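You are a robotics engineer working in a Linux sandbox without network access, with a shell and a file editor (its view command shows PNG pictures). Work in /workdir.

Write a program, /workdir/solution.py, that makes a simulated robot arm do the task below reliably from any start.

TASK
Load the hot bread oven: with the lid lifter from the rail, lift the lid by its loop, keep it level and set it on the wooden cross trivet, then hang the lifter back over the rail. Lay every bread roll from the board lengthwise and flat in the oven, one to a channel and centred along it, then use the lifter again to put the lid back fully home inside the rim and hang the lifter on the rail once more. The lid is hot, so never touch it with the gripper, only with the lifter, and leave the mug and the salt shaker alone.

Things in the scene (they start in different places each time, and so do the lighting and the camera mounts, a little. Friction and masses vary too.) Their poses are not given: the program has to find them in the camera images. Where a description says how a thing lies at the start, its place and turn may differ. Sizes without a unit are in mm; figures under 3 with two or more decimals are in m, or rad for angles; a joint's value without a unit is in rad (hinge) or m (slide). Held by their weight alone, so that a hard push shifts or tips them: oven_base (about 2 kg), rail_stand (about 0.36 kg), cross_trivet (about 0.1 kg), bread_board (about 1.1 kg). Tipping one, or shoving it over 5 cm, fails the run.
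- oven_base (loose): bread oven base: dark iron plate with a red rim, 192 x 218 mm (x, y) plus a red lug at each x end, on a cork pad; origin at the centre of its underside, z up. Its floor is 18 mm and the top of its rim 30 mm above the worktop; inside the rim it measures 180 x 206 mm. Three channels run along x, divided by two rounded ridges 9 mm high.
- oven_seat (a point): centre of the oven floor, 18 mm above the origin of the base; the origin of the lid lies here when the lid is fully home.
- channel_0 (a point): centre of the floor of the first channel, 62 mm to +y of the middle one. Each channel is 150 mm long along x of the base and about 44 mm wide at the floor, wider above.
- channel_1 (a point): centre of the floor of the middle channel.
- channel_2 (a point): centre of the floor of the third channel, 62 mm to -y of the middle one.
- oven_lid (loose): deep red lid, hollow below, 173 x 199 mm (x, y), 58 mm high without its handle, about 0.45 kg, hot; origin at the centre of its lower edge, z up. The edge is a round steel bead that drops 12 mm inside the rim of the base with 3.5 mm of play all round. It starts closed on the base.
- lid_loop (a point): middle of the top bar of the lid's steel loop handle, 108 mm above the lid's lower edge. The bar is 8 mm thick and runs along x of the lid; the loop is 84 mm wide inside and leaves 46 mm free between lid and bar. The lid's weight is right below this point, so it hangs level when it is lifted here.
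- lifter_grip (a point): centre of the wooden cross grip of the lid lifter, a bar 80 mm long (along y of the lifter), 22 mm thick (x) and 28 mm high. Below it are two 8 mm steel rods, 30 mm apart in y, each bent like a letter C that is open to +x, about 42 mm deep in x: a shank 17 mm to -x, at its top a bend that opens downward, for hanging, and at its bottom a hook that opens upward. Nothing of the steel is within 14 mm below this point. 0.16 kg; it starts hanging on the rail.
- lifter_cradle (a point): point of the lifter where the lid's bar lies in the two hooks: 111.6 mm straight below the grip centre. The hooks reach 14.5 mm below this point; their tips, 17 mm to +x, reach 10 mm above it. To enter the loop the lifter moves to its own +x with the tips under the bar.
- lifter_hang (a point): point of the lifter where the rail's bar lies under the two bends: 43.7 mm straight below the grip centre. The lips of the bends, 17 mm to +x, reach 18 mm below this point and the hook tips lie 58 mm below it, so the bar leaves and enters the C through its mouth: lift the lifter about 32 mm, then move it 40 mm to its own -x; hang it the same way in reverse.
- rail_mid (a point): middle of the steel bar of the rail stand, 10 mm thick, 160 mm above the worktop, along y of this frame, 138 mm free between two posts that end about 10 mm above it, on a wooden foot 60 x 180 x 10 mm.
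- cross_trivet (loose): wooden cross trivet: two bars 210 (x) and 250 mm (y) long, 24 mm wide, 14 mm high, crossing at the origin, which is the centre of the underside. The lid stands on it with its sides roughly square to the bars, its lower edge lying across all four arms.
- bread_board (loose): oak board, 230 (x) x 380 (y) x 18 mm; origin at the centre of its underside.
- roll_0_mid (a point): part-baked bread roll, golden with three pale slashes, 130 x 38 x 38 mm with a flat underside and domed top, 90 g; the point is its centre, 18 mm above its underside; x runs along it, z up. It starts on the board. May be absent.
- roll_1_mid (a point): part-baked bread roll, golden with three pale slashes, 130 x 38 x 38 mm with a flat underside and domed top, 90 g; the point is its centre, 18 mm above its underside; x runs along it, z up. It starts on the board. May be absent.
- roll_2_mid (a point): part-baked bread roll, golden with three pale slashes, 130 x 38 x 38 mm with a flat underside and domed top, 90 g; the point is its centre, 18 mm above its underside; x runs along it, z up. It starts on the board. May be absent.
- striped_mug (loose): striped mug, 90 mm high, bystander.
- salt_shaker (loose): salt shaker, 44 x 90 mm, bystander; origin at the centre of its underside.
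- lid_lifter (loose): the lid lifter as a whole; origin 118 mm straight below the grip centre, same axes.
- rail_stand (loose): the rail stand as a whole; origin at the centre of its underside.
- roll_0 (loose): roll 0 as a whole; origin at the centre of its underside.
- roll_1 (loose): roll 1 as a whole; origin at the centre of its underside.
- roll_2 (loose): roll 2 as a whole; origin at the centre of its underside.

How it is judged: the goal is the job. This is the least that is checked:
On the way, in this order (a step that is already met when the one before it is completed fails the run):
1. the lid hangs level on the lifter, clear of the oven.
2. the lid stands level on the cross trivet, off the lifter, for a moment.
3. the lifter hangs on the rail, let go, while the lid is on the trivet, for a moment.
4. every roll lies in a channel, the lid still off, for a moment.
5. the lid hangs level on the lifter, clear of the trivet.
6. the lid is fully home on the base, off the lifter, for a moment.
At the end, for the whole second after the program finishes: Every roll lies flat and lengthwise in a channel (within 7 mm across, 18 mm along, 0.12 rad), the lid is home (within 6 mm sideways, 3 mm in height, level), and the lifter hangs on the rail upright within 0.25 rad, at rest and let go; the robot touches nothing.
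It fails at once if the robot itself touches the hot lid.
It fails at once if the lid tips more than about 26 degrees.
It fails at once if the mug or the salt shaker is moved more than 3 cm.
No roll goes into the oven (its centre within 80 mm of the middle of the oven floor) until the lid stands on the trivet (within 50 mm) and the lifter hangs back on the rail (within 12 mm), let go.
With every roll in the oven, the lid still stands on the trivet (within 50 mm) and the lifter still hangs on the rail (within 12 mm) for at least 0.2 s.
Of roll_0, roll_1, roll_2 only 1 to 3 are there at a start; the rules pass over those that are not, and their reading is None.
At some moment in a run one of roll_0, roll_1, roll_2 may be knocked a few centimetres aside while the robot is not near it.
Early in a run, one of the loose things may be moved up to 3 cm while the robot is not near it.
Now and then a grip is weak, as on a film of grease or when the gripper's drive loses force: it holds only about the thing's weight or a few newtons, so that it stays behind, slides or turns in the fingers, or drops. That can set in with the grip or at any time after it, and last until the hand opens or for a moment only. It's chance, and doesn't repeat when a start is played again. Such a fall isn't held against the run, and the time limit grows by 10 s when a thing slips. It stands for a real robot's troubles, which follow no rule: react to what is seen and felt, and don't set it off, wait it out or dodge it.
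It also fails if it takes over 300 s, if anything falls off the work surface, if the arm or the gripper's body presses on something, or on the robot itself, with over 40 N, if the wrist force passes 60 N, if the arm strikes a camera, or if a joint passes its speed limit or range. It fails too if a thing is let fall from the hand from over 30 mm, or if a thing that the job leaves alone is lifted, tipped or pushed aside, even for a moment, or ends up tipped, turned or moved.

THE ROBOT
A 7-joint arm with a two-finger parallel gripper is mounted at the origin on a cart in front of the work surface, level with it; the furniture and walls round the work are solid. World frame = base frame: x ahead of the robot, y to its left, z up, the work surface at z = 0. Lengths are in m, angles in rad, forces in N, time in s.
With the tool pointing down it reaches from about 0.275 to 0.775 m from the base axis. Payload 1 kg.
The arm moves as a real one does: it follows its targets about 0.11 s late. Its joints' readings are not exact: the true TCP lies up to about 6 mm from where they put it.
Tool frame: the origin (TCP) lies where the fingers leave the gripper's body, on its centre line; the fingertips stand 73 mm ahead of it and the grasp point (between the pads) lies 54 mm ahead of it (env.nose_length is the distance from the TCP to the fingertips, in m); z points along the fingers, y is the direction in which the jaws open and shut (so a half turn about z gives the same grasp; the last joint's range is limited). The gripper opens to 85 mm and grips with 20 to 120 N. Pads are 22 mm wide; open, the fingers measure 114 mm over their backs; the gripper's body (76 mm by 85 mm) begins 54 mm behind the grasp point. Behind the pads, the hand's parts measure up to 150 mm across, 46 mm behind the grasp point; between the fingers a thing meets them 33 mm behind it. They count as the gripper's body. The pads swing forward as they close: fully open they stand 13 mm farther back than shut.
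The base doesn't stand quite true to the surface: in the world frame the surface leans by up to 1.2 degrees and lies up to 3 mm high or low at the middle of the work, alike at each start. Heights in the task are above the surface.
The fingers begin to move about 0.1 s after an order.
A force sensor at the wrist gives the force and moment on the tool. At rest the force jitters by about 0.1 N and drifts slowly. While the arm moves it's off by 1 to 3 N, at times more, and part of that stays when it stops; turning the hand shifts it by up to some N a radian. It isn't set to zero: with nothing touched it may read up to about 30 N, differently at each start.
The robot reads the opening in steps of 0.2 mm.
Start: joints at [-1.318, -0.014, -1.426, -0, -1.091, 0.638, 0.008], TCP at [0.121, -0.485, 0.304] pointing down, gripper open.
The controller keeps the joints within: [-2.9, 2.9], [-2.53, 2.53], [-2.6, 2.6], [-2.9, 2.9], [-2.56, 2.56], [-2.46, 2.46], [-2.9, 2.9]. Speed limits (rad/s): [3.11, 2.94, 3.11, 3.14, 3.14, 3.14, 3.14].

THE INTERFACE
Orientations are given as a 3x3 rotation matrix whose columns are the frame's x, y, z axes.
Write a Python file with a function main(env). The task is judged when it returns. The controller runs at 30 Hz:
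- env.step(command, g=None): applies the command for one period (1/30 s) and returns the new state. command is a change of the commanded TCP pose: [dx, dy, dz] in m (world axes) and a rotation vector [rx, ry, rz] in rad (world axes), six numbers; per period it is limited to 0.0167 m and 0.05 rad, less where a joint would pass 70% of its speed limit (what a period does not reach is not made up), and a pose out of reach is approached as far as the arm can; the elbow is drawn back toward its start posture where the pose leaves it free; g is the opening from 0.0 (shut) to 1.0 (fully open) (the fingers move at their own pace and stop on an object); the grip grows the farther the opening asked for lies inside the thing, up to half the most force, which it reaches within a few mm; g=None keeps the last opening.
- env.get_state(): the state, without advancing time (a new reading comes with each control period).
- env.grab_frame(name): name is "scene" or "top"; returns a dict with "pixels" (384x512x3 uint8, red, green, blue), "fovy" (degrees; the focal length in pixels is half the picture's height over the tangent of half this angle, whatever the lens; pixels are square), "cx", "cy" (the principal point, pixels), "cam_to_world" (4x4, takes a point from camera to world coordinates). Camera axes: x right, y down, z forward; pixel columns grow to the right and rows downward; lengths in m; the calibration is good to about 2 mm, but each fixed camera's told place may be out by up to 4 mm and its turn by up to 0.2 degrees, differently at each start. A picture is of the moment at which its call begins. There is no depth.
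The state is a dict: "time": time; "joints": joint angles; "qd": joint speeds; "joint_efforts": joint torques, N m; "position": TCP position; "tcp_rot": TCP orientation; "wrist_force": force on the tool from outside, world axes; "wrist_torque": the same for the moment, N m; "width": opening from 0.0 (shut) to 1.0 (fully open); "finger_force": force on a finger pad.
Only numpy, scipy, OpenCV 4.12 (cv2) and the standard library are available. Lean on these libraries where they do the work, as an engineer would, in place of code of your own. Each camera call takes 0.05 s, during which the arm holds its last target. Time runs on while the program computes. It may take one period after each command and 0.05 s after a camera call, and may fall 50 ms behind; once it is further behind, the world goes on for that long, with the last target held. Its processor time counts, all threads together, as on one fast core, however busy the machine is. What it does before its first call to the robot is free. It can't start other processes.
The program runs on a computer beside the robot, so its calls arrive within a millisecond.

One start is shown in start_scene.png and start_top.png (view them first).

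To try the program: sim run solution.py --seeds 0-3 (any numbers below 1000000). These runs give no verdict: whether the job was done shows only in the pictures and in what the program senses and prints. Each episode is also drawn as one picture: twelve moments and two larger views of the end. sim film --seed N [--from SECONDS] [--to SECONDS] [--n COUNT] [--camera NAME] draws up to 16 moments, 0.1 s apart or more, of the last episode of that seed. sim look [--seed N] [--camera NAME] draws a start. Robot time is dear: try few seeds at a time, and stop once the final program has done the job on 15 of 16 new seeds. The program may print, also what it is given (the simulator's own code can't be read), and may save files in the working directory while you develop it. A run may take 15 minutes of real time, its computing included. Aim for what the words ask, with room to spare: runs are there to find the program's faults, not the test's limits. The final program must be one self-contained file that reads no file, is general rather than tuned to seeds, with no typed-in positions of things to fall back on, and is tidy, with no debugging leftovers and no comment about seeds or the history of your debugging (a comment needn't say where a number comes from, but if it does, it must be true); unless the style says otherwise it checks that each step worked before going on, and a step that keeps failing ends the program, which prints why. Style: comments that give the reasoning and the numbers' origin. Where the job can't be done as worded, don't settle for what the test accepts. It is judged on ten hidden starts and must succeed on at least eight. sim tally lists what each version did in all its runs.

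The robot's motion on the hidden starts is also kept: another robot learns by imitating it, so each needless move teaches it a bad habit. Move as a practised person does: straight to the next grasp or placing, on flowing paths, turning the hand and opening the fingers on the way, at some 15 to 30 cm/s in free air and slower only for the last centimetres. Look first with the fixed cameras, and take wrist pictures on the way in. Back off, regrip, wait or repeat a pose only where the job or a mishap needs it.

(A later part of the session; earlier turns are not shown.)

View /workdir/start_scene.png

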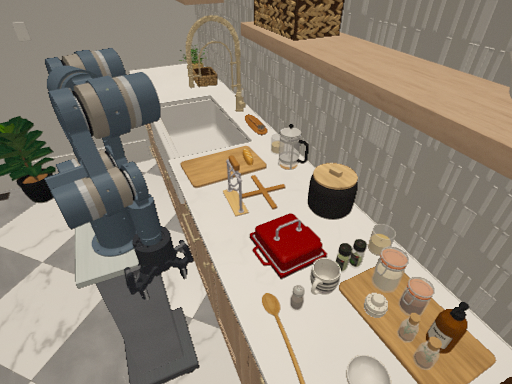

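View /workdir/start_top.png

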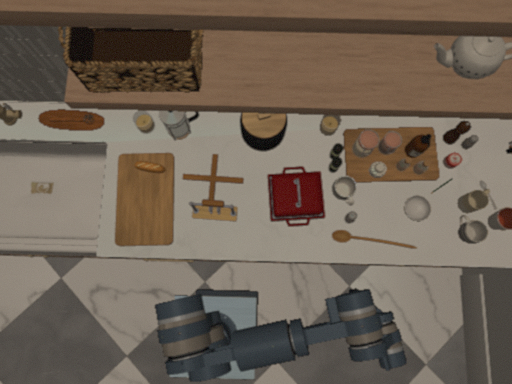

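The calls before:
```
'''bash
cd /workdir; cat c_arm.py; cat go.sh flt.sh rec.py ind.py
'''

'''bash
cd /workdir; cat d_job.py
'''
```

```text


# ---------------------------------------------------------------------------- motion

PERIOD = 1 / 30
FAST, CARRY, SLOW, CREEP = 0.28, 0.18, 0.12, 0.06      # m/s: free air, with the lid, near things, last cm
TURN_RADIUS = 0.21      # a turn counts as a move at this radius: FAST is then 1.33 of the 1.5 rad/s allowed
OPENING = 0.085
PINCH = 0.050           # the steered point, ahead of the TCP: near the middle of the pads
DOWN = pose(rotvec=(np.pi, 0, 0))


def tool_pose(q):
    """Tool pose from coordinates: the steered point, then yaw, pitch and roll from pointing down."""
    return pose(q[:3], rotvec=Rotation.from_euler("ZYX", q[3:]).as_rotvec()) @ DOWN @ pose((0, 0, -PINCH))


def coordinates(tool):
    """The inverse of tool_pose. The last joint's angle is the bearing less the yaw, so keeping the
    yaw within half a turn of the bearing keeps every move from winding through that joint's stop."""
    point = apply(tool, (0, 0, PINCH))
    yaw, pitch, roll = Rotation.from_matrix((tool @ DOWN)[:3, :3]).as_euler("ZYX")
    bearing = np.arctan2(point[1], point[0])
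    return np.r_[point, bearing + wrap(yaw - bearing), pitch, roll]


def arc_length(points):
    return np.r_[0, np.cumsum(norm(np.diff(points, axis=0), axis=1))]


def resample(points, at, s):
    return np.transpose([np.interp(s, at, column) for column in np.transpose(points)])


class Arm:
    """Plays queued moves through a 0.37 s smoothing window, which rounds the joins between them:
    the hand stops only when the queue runs dry."""

    WINDOW = np.hanning(13)[1:-1] / np.hanning(13).sum()

    def __init__(self, env):
        self.env, self.state = env, env.get_state()
        self.offset = np.zeros(3)       # where the cameras see the hand less where the joints put it
        self.opening = OPENING
        self.sent = self.tool()
        self.last = coordinates(self.sent)
        self.recent = deque([self.last] * len(self.WINDOW), len(self.WINDOW))
        self.plan, self.pace = deque(), CREEP
        self.forces = deque([self.state["wrist_force"][2]], 12)
        self.least_width = self.least_force = 0.0       # what the grip must keep; zero with nothing in hand
        self.clock = time.process_time()

    def tool(self):
        T = pose(self.state["position"])
        T[:3, :3] = self.state["tcp_rot"]
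        return pose(self.offset) @ inv(WORKTOP_FELT) @ T

    def goal(self):
        """The tool's pose at the end of what is queued."""
        return pose(self.offset) @ tool_pose(self.last)

    def width(self):
        return self.state["width"] * OPENING

    def queue(self, tool, speed, via=(), swing=0.0, through=False):
        """Add a move, straight or curving by way of some points, that starts and ends slowly."""
        end = coordinates(pose(-self.offset) @ tool)
        points = np.array([self.last[:3], *[p - self.offset for p in via], end[:3]])
        at = arc_length(points)
        points = resample(points, at, np.linspace(0, at[-1], 61))
        if len(via) and not swing:
            # Corners are rounded over 16 mm, which cuts 9 mm off a square one; mirroring pins the ends.
            mirrored = np.pad(points, ((60, 60), (0, 0)), "reflect", reflect_type="odd")
            points = ndimage.gaussian_filter1d(mirrored, min(0.016 * 60 / at[-1], 12), axis=0)[60:-60]
        at = arc_length(points) + np.linspace(0, 1e-6, 61)
        turn, sweep = end[3:] - self.last[3:], np.arctan2(end[1], end[0]) - np.arctan2(self.last[1], self.last[0])
        path = np.c_[points, self.last[3:] + np.outer(at / at[-1], turn)]
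        length = max(at[-1], TURN_RADIUS * norm(turn), 0.7 * TURN_RADIUS * abs(turn[0] - sweep))
        s, accel = [0.0], 5.0 if swing else 0.9
        entry, self.pace = self.pace if self.plan else CREEP, speed if through else CREEP
        while s[-1] < length:
            squares = speed ** 2, entry ** 2 + 2 * accel * s[-1], self.pace ** 2 + 2 * accel * (length - s[-1])
            s.append(s[-1] + PERIOD * np.sqrt(min(squares)))
        samples = resample(path, at / at[-1], np.array(s) / s[-1])
        if swing:
            n = round(swing / PERIOD)
            padded = np.pad(samples, ((n - 1, n - 1), (0, 0)), "edge")
            samples = np.lib.stride_tricks.sliding_window_view(padded, n, axis=0).mean(2)
        self.plan.extend(samples[1:])
        self.last = end

    def shift(self, vector, speed, through=False):
        self.queue(pose(vector) @ self.goal(), speed, through=through)

    def step(self):
        self.recent.append(self.plan.popleft() if self.plan else self.last)
        target = tool_pose(self.WINDOW @ np.array(self.recent))
        turn = Rotation.from_matrix(target[:3, :3] @ self.sent[:3, :3].T).as_rotvec()
        # The controller drops what exceeds its limits per period, so that is held back for the next.
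        move = target[:3, 3] - self.sent[:3, 3]
        change = np.array([move, turn]) / max(1, norm(move) / 0.016, norm(turn) / 0.049)
        self.state = self.env.step((change @ WORKTOP_FELT[:3, :3].T).ravel(), self.opening / OPENING)
        self.sent[:3, 3] += change[0]
        self.sent[:3, :3] = Rotation.from_rotvec(change[1]).as_matrix() @ self.sent[:3, :3]
        self.clock = time.process_time()
        self.forces.append(self.state["wrist_force"][2])
        if self.width() < self.least_width:
            self.least_width = self.least_force = 0.0
            raise Mishap("the load slipped out of the fingers")
        if self.state["finger_force"] < self.least_force:
            self.least_force = 0.0
            raise Mishap("the grip went weak")

    def keep_moving(self):
        """Called all through the picture work, so that the arm gets its command each period."""
        if time.process_time() - self.clock > 0.75 * PERIOD:
            self.step()

    def run(self, leave=0.0):
        """Play the queue until `leave` seconds of it are left."""
        while len(self.plan) * PERIOD > leave:
            self.step()

    def wait(self, seconds):
        for _ in range(round(seconds / PERIOD)):
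            self.step()

    def left(self):
        return np.abs(self.WINDOW @ np.array(self.recent) - self.last).max() + len(self.plan)

    def arrive(self):
        """Play the queue out until the hand is all but there; the fingers, ordered now, start as it stops."""
        while self.left() > 0.5 * MM:
            self.step()

    def stop_at(self, tool):
        self.plan.clear()
        self.last = coordinates(tool)
        self.recent.extend([self.last] * len(self.WINDOW))

    def halt(self):
        """Drop the queue: at once when slow, through the smoothing window when fast."""
        if norm(self.recent[-1][:3] - self.recent[0][:3]) < 0.045:
            self.stop_at(self.sent)
        self.plan.clear()
        self.last = self.recent[-1]

    def settle(self):
        """Come to rest and take up the arm's own pose, in case a joint's limits cut a command short."""
        self.arrive()
        self.wait(0.3)
        actual = pose(-self.offset) @ self.tool()
        if (np.abs(coordinates(actual) - self.last) > (0.004, 0.004, 0.004, 0.01, 0.01, 0.01)).any():
            log("resync", (coordinates(actual) - self.last).round(4))
            self.sent = actual
            self.stop_at(actual)

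    def lift_force(self, periods=12):
        return np.mean(list(self.forces)[-periods:])

    def lower(self, tool, speed=0.04, force=4):
        """Go down to `tool`, but stop on meeting anything. Returns whether it did. The arm is stiff
        (7 N/mm) and 0.11 s late, so the target is taken back to where the arm is."""
        self.queue(tool, speed)
        while self.left() > 0.5 * MM:
            free = self.lift_force()
            self.step()
            if self.forces[-1] > free + force:
                self.stop_at(pose(-self.offset) @ self.tool())
                log("met", (coordinates(self.tool()) - coordinates(tool))[:3].round(4))
                return True
        return False


def upper_hull(points):
    """The corners of the tightest string from the first point to the last over all between."""
    hull = []
    for p in points:
        while len(hull) > 1:
            (ax, ay), (bx, by) = np.subtract(hull[-1], hull[-2]), np.subtract(p, hull[-2])
            if ax * by < ay * bx:
                break
            hull.pop()
        hull.append(p)
    return np.array(hull)
#!/bin/bash
cd /workdir; cat a_geom.py b_eyes.py c_arm.py d_job.py > solution.py; cat solution.py rec.py > dev.py
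sim run dev.py --seeds $1 | python3 ren.py r | tee -a all.log
grep -E "^seed [0-9]+:|peaks|MISHAP|INDUCE|Done|Stopped|Error|Traceback|File|lid on hooks|lid stands|jump|line up|met|hunt|recover|rescue|resync|way out"


import pickle as _p, traceback as _tb
_main = main
class _Rec:
    def __init__(s, env): s.e=env; s.log=[]; s.shots=[]; s.nose_length=env.nose_length; s.st=None; s.plan=None; s.closed=False; s.n=0; s.k=0; s.w=0
    def get_state(s): s.st=s.e.get_state(); return s.st
    def step(s,c,g=None):
        plan=s.plan
        if plan:
            ff=s.st['finger_force']
            if ff>30 and not s.closed: s.closed=True; s.n+=1; s.t0=s.st['time']; s.w=s.st['width']
            if ff==0 and g>s.w: s.closed=False
            if s.n==plan[0] and s.closed and s.st['time']>s.t0+plan[1]:
                if s.k==0: print('%.2f INDUCE'%s.st['time'],plan,np.round(s.st['position'],3))
                if s.k<plan[2]: g=s.w+(.045 if plan[2]>3 else .02)
                s.k+=1
        s.st=s.e.step(c,g); s.log.append(dict(s.st,c=np.array(c),g=g)); return s.st
    def grab_frame(s,n):
        f=s.e.grab_frame(n); s.shots.append((n,s.st,f))
        if len(s.shots)==1: s.plan=_p.load(open('/workdir/induce.pkl','rb')).get(round(float(f['cam_to_world'][0,3]),6))
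        return f
_snaps=[]
_also=Eyes.also
def _also2(self,name):
    _also(self,name)
    _snaps.append(dict(at=dict(self.at),held={k:v.copy() for k,v in self.held.items()},offset=self.arm.offset.copy(),cams={n:(c.pose,c.colours) for n,c in self.cams.items()}))
Eyes.also=_also2
def main(env):
    r=_Rec(env)
    try: _main(r)
    except Exception: _tb.print_exc()
    finally:
        key='%08d'%int(abs(r.shots[0][2]['cam_to_world'][0,3])*1e8)
        _p.dump(dict(log=r.log,shots=r.shots,snaps=_snaps),open(f'/workdir/data/k{key}.pkl','wb')); print('KEY',key)
import pickle,sys
P={}
for a in sys.argv[1:]:
    s,n,t,k=a.split(':'); d=pickle.load(open(f'data/s{s}.pkl','rb'))
    P[round(float(d['scene'][0]['cam_to_world'][0,3]),6)]=(int(n),float(t),int(k))
pickle.dump(P,open('induce.pkl','wb'))
```

```text


# ---------------------------------------------------------------------------- the job

MARGIN = 0.025          # room kept round obstacles; rounded corners use up about half of it
FAR, NEAR = 0.055, 0.038    # an approach slows down this far from its goal, and is corrected by this far
# Over the trivet an upright wrist would come within a cm of the wall shelf, so the lifter is
# held with the hand leaning; at the lid that puts the wrist 4 cm nearer the robot.
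LEAN = 0.15
LIFT_OFF_RAIL = 0.040   # lips and hook tips pass the rail for lifts of 23 to 53 mm
IN_MOUTH = 0.087        # depth of the lid's bar below the grip for going in and out: 76 to 98 mm is free
BACK_OFF = 0.045        # the C reaches 21 mm ahead, so this leaves 19 mm to a bar
LID_SWING = 0.73        # s, the lid's period on its bar, reckoned for a thin shell
LID_WEIGHT = 2.2        # N, half of it: the wrist's vertical force tells whether the lid is on the hooks
ROLL_PINCH = 0.0305     # steered point above a roll's underside: the fingertips then end 9 mm above it
GRIP_THICKNESS, GRIP_LENGTH, ROLL_WIDTH = 0.022, 0.080, 0.036       # the last as the fingers read it
FIRM = 25               # N on a pad: sound grips read about 60, weak ones 5 to 15
MOST_MISHAPS = 10

# Half-sizes and tops of boxes that cover each thing, for planning.
BOXES = {"rail": [(0.006, 0.081, 0.17), (0.03, 0.09, 0.01)], "lifter": [(0.011, 0.04, 0.014)],
         "base": [(0.096, 0.109, RIM_Z), (0.121, 0.048, RIM_Z)],
         "lid": [(0.0865, 0.0995, LID_HEIGHT), (0.05, 0.004, LOOP_Z + 0.004)],
         "trivet": [(0.105, 0.012, TRIVET_Z), (0.012, 0.125, TRIVET_Z)], "board": [(0.115, 0.19, BOARD_Z)],
         **dict.fromkeys(ROLLS, [(0.065, 0.019, ROLL_HEIGHT)])}


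def log(*a):
    print("%.2f" % log.arm.state["time"], *a)


def brief(T):
    return np.r_[T[:3, 3] * 1000, Rotation.from_matrix(T[:3, :3]).as_rotvec() * 1000].round(0).astype(int).tolist()


def in_joint_range(tool):
    q = coordinates(tool)
    return abs(q[3] - np.arctan2(q[1], q[0])) < 2.7


class Job:
    def __init__(self, env):
        self.arm = log.arm = Arm(env)
        self.eyes = Eyes(env, self.arm)
        self.at, self.held = self.eyes.at, self.eyes.held
        self.side = 0           # +1 if the oven is to the left of the rail, -1 if to the right
        self.rolls = {}         # name -> quarter turns by which it has rolled over; 0 if it lies flat
        self.step, self.mishaps = None, 0
        self.hooked = False     # the C is round the lid's bar
        self.regrip = False     # the lifter is not well held and must go back on the rail first
        self.unloaded = 0.0     # the wrist's vertical force just before the lid came on the hooks
        self.picked = None      # the tool's pose at the last grip
        self.tries_at_closing = 0       # if two fail, the lid comes off again for a look at the rolls
        self.lost = set()       # things that are not where they should be

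    # -- how things stand

    def lid_place(self, stand):
        if stand == "trivet":
            trivet = self.at["trivet"]
            return pose((*trivet[:2, 3], TRIVET_Z), wrap(yaw_of(trivet), np.pi / 2))
        return above(self.at["base"], SEAT_Z)

    def lid_is_on(self, stand):
        """On the trivet the edge crosses all four arms for 18 mm of offset. A lid that rides on the
        rim is 6 mm high at its middle and tilts 0.06 rad, or more."""
        if "lid" in self.held:
            return False
        off = inv(self.lid_place(stand)) @ self.at["lid"]
        sideways, high, tilt = (0.016, 0.008, 0.05) if stand == "trivet" else (0.009, 0.005, 0.04)
        return (np.abs(off[:2, 3]).max() < sideways and -0.009 < off[2, 3] < high
                and tilt_of(off) < tilt and abs(yaw_of(off)) < 0.2)

    def on_rail(self, along=0.0, tilt=0.0):
        """The lifter's pose as it hangs, open toward the robot."""
        return self.at["rail"] @ pose((0, along, RAIL_Z), np.pi) @ pitched(tilt) @ pose(HANG * UP)

    def lifter_hangs(self):
        off = inv(self.at["rail"]) @ self.at["lifter"]
        x, y, z = apply(off, -HANG * UP) - RAIL_Z * UP
        return np.hypot(x, z) < 0.01 and abs(y) < 0.06 and tilt_of(off) < 0.5 and off[0, 0] < 0

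    def channel_of(self, name):
        """The channel (-1, 0 or 1) in which the roll lies well, or None."""
        if name in self.held or name in self.lost or self.rolls[name]:
            return None
        off = inv(self.lid_place("base")) @ self.at[name]
        channel = np.clip(round(off[1, 3] / CHANNEL_PITCH), -1, 1)
        good = (abs(off[0, 3]) < 0.014 and abs(off[1, 3] - channel * CHANNEL_PITCH) < 0.006
                and abs(wrap(yaw_of(off), np.pi)) < 0.1 and abs(off[2, 3]) < 0.006 and tilt_of(off) < 0.1)
        return channel if good else None

    def loose_rolls(self):
        return [name for name in self.rolls if self.channel_of(name) is None]

    def lid_stand(self):
        """Where the lid belongs for now."""
        return "trivet" if self.loose_rolls() or self.tries_at_closing > 1 else "base"

    def in_oven(self, name):
        return norm(self.at[name][:2, 3] - self.at["base"][:2, 3]) < 0.13

    def room_on_board(self, name, T):
        """How far a roll at T would be from the board's edges and from the other rolls."""
        x, y, z = np.abs((inv(self.at["board"]) @ T)[:3, 3])
        gaps = [norm(self.at[other][:2, 3] - T[:2, 3]) - 0.019 for other in self.rolls if other != name]
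        return min(0.115 - x, 0.19 - y, *gaps) if abs(z - BOARD_Z) < 0.006 else 0

    def next_step(self):
        """What to do follows from how things stand, so the job takes up again wherever a mishap left it."""
        loose, stand = self.loose_rolls(), self.lid_stand()
        if "lid" in self.held:
            return self.carry_lid, stand
        if "lifter" in self.held:
            if self.hooked:
                return self.unhook,
            return (self.hang_lifter,) if self.regrip or self.lid_is_on(stand) else (self.hook_lid, stand)
        for name in set(loose) & set(self.held):
            return self.place_roll, name
        if not self.lifter_hangs():
            return self.rescue_lifter,
        if not self.lid_is_on(stand) or tilt_of(self.at["lifter"]) > 0.18:
            return self.take_lifter,
        # A roll that lies badly in the oven comes first, because it blocks the others.
        if loose:
            name = max(loose, key=self.in_oven)
            has_room = self.room_on_board(name, self.at[name]) > 0.06
            return self.right_roll if self.rolls[name] and has_room else self.pick_roll, name
        return None

    # -- paths

    def height_near(self, points, radius, names=None):
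        """For each point, the top of the highest thing within `radius` of it in plan."""
        tops = np.zeros(len(points))
        for name in names or self.at:
            T = self.at[name]
            local = np.abs((points[:, :2] - T[:2, 3]) @ flat(T, 0)[:2, :2])
            for sx, sy, top in BOXES[name]:
                near = norm(np.maximum(local - (sx, sy), 0), axis=1) <= radius
                slope = local.clip(0, (sx, sy)) @ np.abs(T[2, :2]) if name == "lid" else 0
                tops = np.maximum(tops, near * (T[2, 3] + top + slope))
        return tops

    def round_rail(self, a, b, half):
        """Corners of the shortest way in plan from a to b for a load of half-sizes `half` (across and
        along the rail). Going round keeps loads low, where a slip does least harm."""
        rail = self.at["rail"]
        (ua, va), (ub, vb) = apply(inv(rail), [a, b])[:, :2]
        across, along = np.add(half, MARGIN) + BOXES["rail"][0][:2]
        if min(va, vb) > along or max(va, vb) < -along or min(ua, ub) > across - MARGIN:
            return np.array([a[:2], b[:2]])
        ways, onward = [], 1 if vb > va else -1
        for side in (1, -1):
            beside_other = any(abs(v) < along - MARGIN and u * side < 0 for u, v in ((ua, va), (ub, vb)))
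            near_edge = rail[0, 3] + side * across < 0.35       # a load dropped there might leave the worktop
            if side == 1 or not (beside_other or near_edge):
                first, last = np.clip((-along, along), va * onward + 1e-4, vb * onward - 1e-4)
                v, u = upper_hull([(va * onward, ua * side), (first, across), (last, across), (vb * onward, ub * side)]).T
                ways.append(apply(rail, np.c_[u * side, v * onward, 0 * u])[:, :2])
        return min(ways, key=lambda way: arc_length(way)[-1])

    def travel(self, goal, radius, depth, drop=0.0, speed=FAST):
        """Queue a flowing move of the tool to `goal`, for a hand and load that reach `radius` round the
        steered point and `depth` below it. The last `drop` comes straight down."""
        a, b = coordinates(self.arm.goal())[:3], coordinates(goal)[:3]
        low = max(a[2], b[2]) - depth < RAIL_Z + 0.02
        corners = self.round_rail(a, b, (radius, radius)) if low else np.array([a[:2], b[:2]])
        at = arc_length(corners)
        s = np.linspace(0, at[-1] + 1e-6, 40)
        way = resample(corners, at, s)
        z = self.height_near(way, radius + 0.008) + MARGIN + depth
        z[0], z[-1] = max(z[0], a[2]), max(z[-1], b[2] + drop)
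        self.arm.queue(goal, speed, np.c_[way, np.interp(s, *upper_hull(np.c_[s, z]).T)])

    def hand_fits(self, tool, opening):
        """Whether the hand keeps 6 mm from the hot lid, the rail and the worktop. Beyond the job's things
        stands the kitchen's clutter, mug and shaker included, which is taken to be 0.2 m high."""
        tip = pad_root(opening) + 0.0445
        points = [(x, k * (opening / 2 + y), z) for x in (-0.011, 0.011) for k in (-1, 1)
                  for y, z in ((0, tip), (0.01, tip), (0.015, tip - 0.03), (0.036, tip - 0.045))]
        points += [(r * np.cos(a), r * np.sin(a), z) for a in np.arange(8) * np.pi / 4
                   for r, z in ((0.045, -0.02), (0.045, -0.06), (0.045, -0.1), (0.04, -0.16), (0.12, -0.21))]
        points = apply(tool, points)
        things = np.vstack([apply(T, SHAPES[name].points) for name, T in self.at.items()])
        outside = (points[:, 0] > things[:, 0].max() + 0.02) | (np.abs(points[:, 1]) > np.abs(things[:, 1]).max() + 0.04)
        floor = np.maximum(self.height_near(points, 0.006, ("lid", "rail")) + 0.006, 0.2 * outside)
        return (points[:, 2] > np.where(floor > 0.006, floor, 0.002)).all()

    def tool_for(self, name, T):
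        """The tool pose that puts a held thing at T."""
        return T @ inv(self.held[name])

    def close_in(self, goal):
        """Slow down toward `goal` and take a picture on the way; the slow stretch covers the work on it."""
        self.arm.run()
        self.arm.queue(goal, CREEP)
        self.arm.wait(0.07)
        self.eyes.look("scene")
        self.eyes.locate_hand()

    def go_in(self, goal, direction):
        """Queue the last stretch along `direction`, lining up first if the picture has moved the goal."""
        miss = coordinates(goal) - coordinates(self.arm.goal())
        if norm(np.cross(miss[:3], direction)) > 0.008 or abs(miss[3]) > 0.15:
            log("line up", miss.round(3))
            self.arm.queue(pose(-NEAR * direction) @ goal, SLOW)
        self.arm.queue(goal, SLOW)

    def review(self, rolls):
        """Check rolls in the latest pictures: one may have been knocked, or not have stayed as it was laid."""
        for name in rolls:
            was = self.at[name]
            if self.eyes.follow(name) < SEEN:
                self.lost.add(name)
            elif self.in_oven(name) and norm(self.at[name][:2, 3] - was[:2, 3]) > 0.01:
                self.rolls[name] = self.eyes.roll_angle(name)
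            if self.in_oven(name): log(name, "in oven", brief(inv(self.lid_place("base")) @ self.at[name]))

    def confirm(self):
        """Break off a step, before it takes hold of anything, if the pictures now call for another."""
        if self.lost:
            raise Mishap(f"{' and '.join(self.lost)} not in the expected place")
        if self.next_step() != self.step:
            raise Mishap("earlier work needs doing again")

    # -- the fingers

    def grip(self, name, in_hand, width, delay, lift, speed=SLOW):
        """Close on a thing that is `width` thick and lift it. Both the fingers and the arm answer late,
        so the closing is ordered before the hand stops and the lift just before the pads meet the thing."""
        arm = self.arm
        arm.run()
        arm.wait(delay)
        was, arm.opening, self.picked = arm.opening, width - 0.01, arm.goal()
        for _ in range(20):
            arm.step()
            if arm.width() < width + 0.003:
                break
        arm.shift(lift, speed, through=name in self.rolls)
        for _ in range(5):
            if arm.state["finger_force"] < 35:
                arm.step()
        log("grip", name, round(arm.width(), 4), arm.state["finger_force"], brief(inv(self.picked) @ arm.tool()))
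        if abs(arm.width() - width) > 0.005 or arm.state["finger_force"] < 1:
            self.lost.add(name)
            arm.opening = was
            raise Mishap(f"the fingers did not close on {name}")
        del self.at[name]
        self.held[name] = pose((0, 0, (inv(arm.tool()) @ self.picked)[2, 3])) @ in_hand
        arm.least_width, arm.least_force = arm.width() - 0.004, FIRM

    def let_go(self, name, opening):
        arm = self.arm
        arm.least_width = arm.least_force = 0.0
        arm.opening = min(opening, OPENING)
        arm.wait(0.1)
        self.at[name] = arm.tool() @ self.held.pop(name)

    def check_in_hand(self, name):
        """Measure how the load has slid or turned between the pads, whose plane faces the scene camera."""
        before, view = self.held[name], self.eyes.views["scene"]
        jumped = self.eyes.search([name], lattice(0.004, 0.032, 0.036) @ view.tool[:3, [0, 2]].T)
        spread = (0.004, 0, 0.004 if jumped else 0.002, 0, 0.2 if jumped else 0.05, 0)
        score = self.eyes.refine([name], spread, pivot=inv(self.held[name]) @ pose(PINCH * UP), views=[view])
        slip = inv(before) @ self.held[name]
        log(name, "in hand", round(score, 2), int(self.eyes.evidence), brief(slip))
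        if not score > SEEN or (norm(slip[:3, 3]) < 0.006 and tilt_of(slip) < 0.08):
            self.held[name] = before      # within the scatter of the measurement

    # -- the lifter

    def take_lifter(self):
        arm, eyes = self.arm, self.eyes
        grasp = pose(yaw=-self.side * np.pi / 2) @ tool_pose((0, 0, 0, 0, -LEAN, 0))

        def goal():
            return self.on_rail((inv(self.at["rail"]) @ self.at["lifter"])[1, 3]) @ grasp

        self.travel(above(goal(), FAR), 0.06, 0.02, drop=0.015)
        if not self.rolls:
            self.survey()
        arm.wait(0.4)
        arm.opening = 0.06
        self.close_in(above(goal(), NEAR))
        eyes.follow("rail", "lifter")
        if eyes.follow_lifter_on_rail() < SEEN:
            self.lost.add("lifter")
< truncated lines 289-485 >
...0.03) if tight else grasp, grasp[:3, 2])
        eyes.also("top")
        if eyes.follow_lifter_on_rail() < SEEN:
            self.lost.add("lifter")
        self.review(set(self.rolls) - set(self.loose_rolls()))
        self.confirm()
        if tight and arm.lower(grasp, 0.03, 8):     # a finger has met something; a shallower hold will do
            short = (inv(arm.goal()) @ grasp)[2, 3]
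            if short > 0.014:
                self.lost.add(name)
                raise Mishap(f"the fingers cannot get down beside {name}")
            grasp = goal(short)
        self.grip(name, inv(grasp) @ self.at[name], ROLL_WIDTH, 0.13, 0.014 * UP)
        if arm.width() < ROLL_WIDTH - 0.0015:       # on its side it is 3 mm narrower
            self.rolls[name] = self.rolls[name] or 1

    def place_roll(self, name):
        arm, eyes = self.arm, self.eyes
        # The far channel first, so that no roll is carried over another and each has one neighbour at most.
        taken = [round((inv(self.at["base"]) @ self.at[other])[1, 3] / CHANNEL_PITCH)
                 for other in self.rolls if other != name and self.in_oven(other)]
        order = {1: (0,), 2: (1, -1, 0), 3: (1, 0, -1)}[len(self.rolls)]
        channel = next(c * self.side for c in order if c * self.side not in taken)
        # A roll that is not flat, or is held aslant, goes to the roomiest place on the board first.
        to_board = self.rolls[name] or abs(self.held[name][1, 2]) > 0.15
        spot = max((self.at["board"] @ pose((0, y, BOARD_Z)) for y in np.linspace(-0.13, 0.13, 27)),
                   key=lambda T: self.room_on_board(name, T))

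        def place():
            return spot if to_board else self.lid_place("base") @ pose((0, channel * CHANNEL_PITCH, 0))

        def goal(height):
            options = [self.tool_for(name, above(place(), height) @ pose(yaw=yaw)) for yaw in (0, np.pi)]
            return min(filter(in_joint_range, options), key=lambda T: abs(coordinates(T)[3] - self.side * np.pi / 4))

        self.travel(goal(FAR), 0.065 + abs(self.held[name][0, 3]), ROLL_PINCH, drop=0.015)
        # A grip that weakens at the start is taken afresh. Later on, stopping would only keep the
        # roll in the air longer, so it goes on and is measured in the fingers before it is laid down.
        arm.wait(0.55)
        arm.least_force = 0.0
        self.close_in(goal(NEAR))
        eyes.follow("base")
        self.check_in_hand(name)
        self.go_in(goal(0.02 if to_board else 0.008), -UP)
        eyes.also("top")
        self.review(set(self.loose_rolls()) - {name})
        arm.lower(goal(0.002))
        self.let_go(name, 0.047)        # the fingers' backs then stay 5 mm from the next roll
        self.at[name] = place()
        arm.shift(0.035 * UP, SLOW, through=True)
        if to_board:
            self.lost.add(name)

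    def right_roll(self, name):
        """Roll a toppled roll back: the sides of the fingers stroke its domed side forward and upward,
        which is how that side moves when it rolls. Past half-way it falls flat by itself."""
        arm, roll = self.arm, self.at[name]
        onward = flat(roll, 0)[:3, 1] * (1 if self.rolls[name] == 1 else -1)
        stroke = [flat(roll, BOARD_Z + 0.021) @ pose(yaw=yaw) @ tool_pose(np.zeros(6)) for yaw in (np.pi / 2, -np.pi / 2)]
        tool = min(stroke, key=lambda T: abs(coordinates(T)[3]))

        def goal(forward, tip_height):      # the pads' sides are 11 mm from their middle
            return pose((forward - 0.011) * onward + tip_height * UP) @ tool

        self.travel(goal(-0.028, FAR), 0.06, 0.02, drop=0.015)
        arm.opening = 0.04
        arm.queue(goal(-0.028, 0.03), SLOW)
        if not arm.lower(goal(-0.028, 0.008)):
            arm.queue(goal(-0.019, 0.008), 0.04)
            arm.queue(goal(-0.003, 0.024), 0.04)
            arm.queue(goal(0.018, 0.034), 0.04)
        arm.shift(0.03 * UP, SLOW, through=True)
        self.lost.add(name)
        self.count_mishap(f"{name} will not lie flat")

    # -- mishaps

    def count_mishap(self, reason):
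        self.mishaps += 1
        if self.mishaps > MOST_MISHAPS:
            raise Failure(f"too many mishaps, the last being: {reason}")

    def recover(self):
        """Stop, make safe what is in the hand, and find out how things stand."""
        arm, eyes = self.arm, self.eyes
        arm.halt()
        arm.least_width = arm.least_force = 0.0
        arm.settle()
        load = next((name for name in self.held if name != "lid"), None)
        log("recover", load, list(self.held), arm.width(), arm.state["finger_force"])
        if load and arm.state["finger_force"] < 0.5 and arm.width() < arm.opening + 0.003:
            for name in list(self.held):        # it has gone, and the lid with it
                self.at[name] = arm.tool() @ self.held.pop(name)
                self.lost.add(name)
            self.hooked, load = False, None
        firm = arm.state["finger_force"] > FIRM
        if load:
            arm.least_width, arm.least_force = arm.width() - 0.004, FIRM * firm
        if load == "lifter":
            self.recover_lifter(firm)
        elif load and norm(arm.tool()[:2, 3] - self.picked[:2, 3]) < 0.04:
            arm.queue(above(self.picked, arm.goal()[2, 3] - self.picked[2, 3]), CREEP)
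            arm.lower(self.picked, 0.03)        # still over the place it came from: take it afresh
            self.let_go(load, 0.048)
            self.at[load] = self.picked @ inv(arm.tool()) @ self.at[load]
        if not self.held:
            arm.shift(-0.03 * arm.goal()[:3, 2], SLOW, through=True)

    def recover_lifter(self, firm):
        arm, eyes = self.arm, self.eyes
        if firm and not self.hooked and (self.lost or self.step != self.next_step()):
            return      # the trouble is not with the grip
        across, along, _ = (inv(self.at["rail"]) @ arm.tool() @ self.held["lifter"])[:3, 3]
        if abs(across) < 0.028 and abs(along) < 0.07:
            return self.lower_on_rail()
        self.regrip = True
        eyes.look("scene")
        self.check_in_hand("lifter")
        if "lid" in self.held:
            self.hang_lid_on_hooks()
            if self.lid_hangs():
                return
            self.at["lid"] = arm.tool() @ self.held.pop("lid")
        if self.hooked:
            eyes.also("top")
            if not eyes.hunt("lid", [self.at["lid"]], lattice(0.003, 0.012, 0.012, 0.036), ANY_WAY) > 0.6:
                raise Failure("the lid is not to be seen on the hooks")
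            self.level_lid()

    def find_lost(self):
        """Take the arm out of the cameras' way and look for what has fallen or been knocked."""
        arm, eyes = self.arm, self.eyes
        q = coordinates(arm.goal())
        bearing = np.copysign(1.25, q[1])       # beside the cart, much as at the start
        depth = HOOK_BOTTOM if "lifter" in self.held else 0.025
        self.travel(tool_pose((0.42 * np.cos(bearing), 0.42 * np.sin(bearing), 0.2 + max(depth, 0.06),
                               bearing + np.clip(q[3] - np.arctan2(q[1], q[0]), -1.6, 1.6), 0, 0)), 0.06, depth)
        arm.arrive()
        eyes.look("scene", "top")
        guesses = {name: self.at.pop(name) for name in self.lost}
        self.lost = set()
        if "lid" in guesses:
            lid = guesses.pop("lid")
            turns = [flat(lid, 0.02) @ pose(yaw=yaw) for yaw in (0, -0.2, 0.2)]
            if not eyes.hunt("lid", turns, lattice(0.005, 0.08, 0.08, 0.02), ANY_WAY, 2) > 0.6:
                raise Failure("the lid is not to be seen")
        for name in ("rail", "trivet", "base"):
            eyes.follow(*([name, "lifter"] if name == "rail" and "lifter" in self.at and self.lifter_hangs() else [name]))
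        if "lid" in self.at:
            self.level_lid()
        for name, guess in guesses.items():
            if not (self.find_lifter(guess) if name == "lifter" else self.find_roll(name, guess)) > SEEN:
                raise Failure(f"{name} is not to be seen")

    def find_roll(self, name, guess):
        turns = [flat(guess, 0.04) @ pose(yaw=yaw) for yaw in np.arange(12) * np.pi / 12]
        score = self.eyes.hunt(name, turns, lattice(0.008, 0.25, 0.25, 0.04), (0.01, 0.01, 0.01, 0, 0.2, 0.2), 2)
        # Lying flat, its height is that of what it lies on, which is known better than it is seen.
        T = self.at[name]
        levels = np.array([0, BOARD_Z, TRIVET_Z + LID_HEIGHT])
        level = levels[np.abs(levels - T[2, 3]).argmin()]
        if tilt_of(T) < 0.06 and abs(level - T[2, 3]) < 0.005:
            self.at[name] = flat(T, level)
            self.eyes.refine([name], ON_WORKTOP)
        self.rolls[name] = self.eyes.roll_angle(name)
        return score

    def find_lifter(self, guess):
        """Its grip, which looks much the same from all round, is found first, then the way the rods point."""
        eyes = self.eyes
        self.at["lifter"] = self.on_rail()
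        score = eyes.follow_lifter_on_rail()
        if score > 0.5:
            return score
        del self.at["lifter"]
        turns = [flat(guess, 0.11) @ pose(yaw=yaw) for yaw in np.arange(12) * np.pi / 12]
        eyes.hunt("grip", turns, lattice(0.008, 0.22, 0.22, 0.104), (0.01, 0.01, 0.01, 0.2, 0, 0.2), 2)
        grip = self.at.pop("grip")
        turns = [grip @ pitched(angle) for angle in np.arange(-12, 12) * np.pi / 12]
        return eyes.hunt("lifter", turns, lattice(0.003, 0.006, 0.006, 0.006), ANY_WAY)

    def way_out(self, lifter):
        """The direction in which a fallen lifter comes clear of the lid's bar and the rail's, as near
        to straight up as they allow."""
        shape = SHAPES["lifter"]
        rods = apply(lifter, np.vstack([np.linspace(*shape.points[span], 8)
                                        for span, radius in zip(shape.spans, shape.radius) if radius]))
        bars = np.vstack([apply(self.at["lid"], np.linspace((-0.046, 0, LOOP_Z), (0.046, 0, LOOP_Z), 24)),
                          apply(self.at["rail"], np.linspace((0, -0.075, RAIL_Z), (0, 0.075, RAIL_Z), 36))])
        level = np.cross(lifter[:3, 1], UP)
        ways = [np.cos(a) * UP + np.sin(a) * level / norm(level) for a in np.linspace(-1.55, 1.55, 21)]

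        def merit(way):
            gaps = [norm((rods + d * way)[:, None] - bars, axis=2).min() for d in np.arange(0.006, 0.06, 0.004)]
            return min(*gaps, 0.014) + 0.002 * way[2]

        return max(ways, key=merit)

    def rescue_lifter(self):
        """Lying down, the grip can only be taken by its ends. The hand comes in slanting toward the grip
        and slants the other way at the rail, which stands the lifter up; once it hangs it is taken afresh."""
        arm, eyes = self.arm, self.eyes
        lifter = self.at["lifter"]
        fallen = np.arctan2(-lifter[2, 0], lifter[2, 2])     # below zero on its back, above on its face
        rests_on = self.height_near(lifter[None, :3, 3], 0.04, set(self.at) - {"lifter", "rail"})[0]
        # The fingertips reach 16 mm below the grip's centre at most, so they stop short of what it lies on.
        short = np.clip(rests_on + 0.021 - lifter[2, 3], 0, 0.009)
        for slant in np.clip(fallen / 2, -0.7, 0.7) * np.array([1, 0.7, 0.4, 0]):
            grasp = pitched(slant - fallen) @ tool_pose((0, 0, short, np.pi, 0, 0))
            if in_joint_range(lifter @ grasp) and self.hand_fits(lifter @ grasp, OPENING) and abs(lifter[2, 1]) < 0.5:
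                break
        else:
            raise Failure("the lifter lies where the hand cannot take it")
        log("rescue", fallen, slant, short)
        hover = lifter @ grasp @ pose(-FAR * UP)
        self.travel(above(hover, 0.02), 0.08, 0.03, speed=CARRY)
        arm.opening = OPENING
        arm.settle()
        arm.queue(hover, SLOW)
        arm.queue(lifter @ grasp @ pose(-0.03 * UP), SLOW)
        arm.settle()
        for _ in range(2):      # the jaws are only 5 mm wider than the grip
            eyes.look("scene")
            eyes.locate_hand()
        eyes.refine(["lifter"], (0.002, 0.003, 0.002, 0, 0, 0))
        lifter = self.at["lifter"]
        arm.queue(lifter @ grasp @ pose(-0.028 * UP), CREEP)
        if arm.lower(lifter @ grasp, 0.02) and norm(arm.tool()[:3, 3] - (lifter @ grasp)[:3, 3]) > 0.005:
            self.lost.add("lifter")
            raise Mishap("a finger met the lifter's grip")
        way = self.way_out(lifter)
        log("way out", way.round(2))
        self.regrip = True
        self.grip("lifter", inv(grasp), GRIP_LENGTH, 0.1, 0.06 * way, CREEP)

        # It is stood up beside the rail, where the hooks swing clear of everything. The hand slants
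        # less away from the robot than toward it, because of the shelf; gravity does the rest.
        rest = fallen - slant
        tilt = rest - np.clip(rest, -0.65, 0.4)
        x, y, _ = (inv(self.at["rail"]) @ lifter)[:3, 3]
        spot = apply(self.at["rail"], (0.02, np.copysign(0.24, y), 0.275))
        lying, standing = arm.goal() @ self.held["lifter"], self.on_rail(0, tilt)
        lying[:3, 3] = standing[:3, 3] = spot
        self.travel(self.tool_for("lifter", lying), 0.13, 0.03 + HOOK_BOTTOM * max(lifter[2, 2], 0), speed=CARRY)
        arm.queue(self.tool_for("lifter", standing), SLOW)
        arm.settle()
        self.hang_lifter(tilt)

    # -- the whole

    def survey(self):
        self.eyes.survey()
        self.rolls = {name: 0 for name in ROLLS if name in self.at}
        log("survey", {n: brief(T) for n, T in self.at.items()})
        if not self.rolls:
            raise Failure("there is no roll on the board")

    def final_check(self):
        self.arm.run(0.1)
        self.eyes.look("scene", "top")
        if self.eyes.follow_lifter_on_rail() < SEEN:
            self.lost.add("lifter")
        self.measure_lid()
        self.confirm()
        self.arm.arrive()

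    def run(self):
        self.eyes.look("scene", "top")
        self.eyes.spot()
        self.side = 1 if self.at["base"][1, 3] > self.at["rail"][1, 3] else -1
        self.step, stopped = (self.take_lifter,), False
        while True:
            try:
                if stopped:
                    stopped = False
                    self.recover()
                if self.lost and not self.hooked and not set(self.rolls) & set(self.held):
                    self.find_lost()
                if self.rolls:
                    self.step = self.next_step()
                if not self.step:
                    return self.final_check()
                log("==", self.step[0].__name__, *self.step[1:])
                self.step[0](*self.step[1:])
            except Mishap as mishap:
                log("MISHAP", mishap)
                stopped = True
                self.count_mishap(mishap)


def main(env):
    try:
        Job(env).run()
        print("Done: the rolls are in the oven, the lid is home and the lifter hangs on the rail.")
    except Failure as failure:
        print("Stopped:", failure)
```

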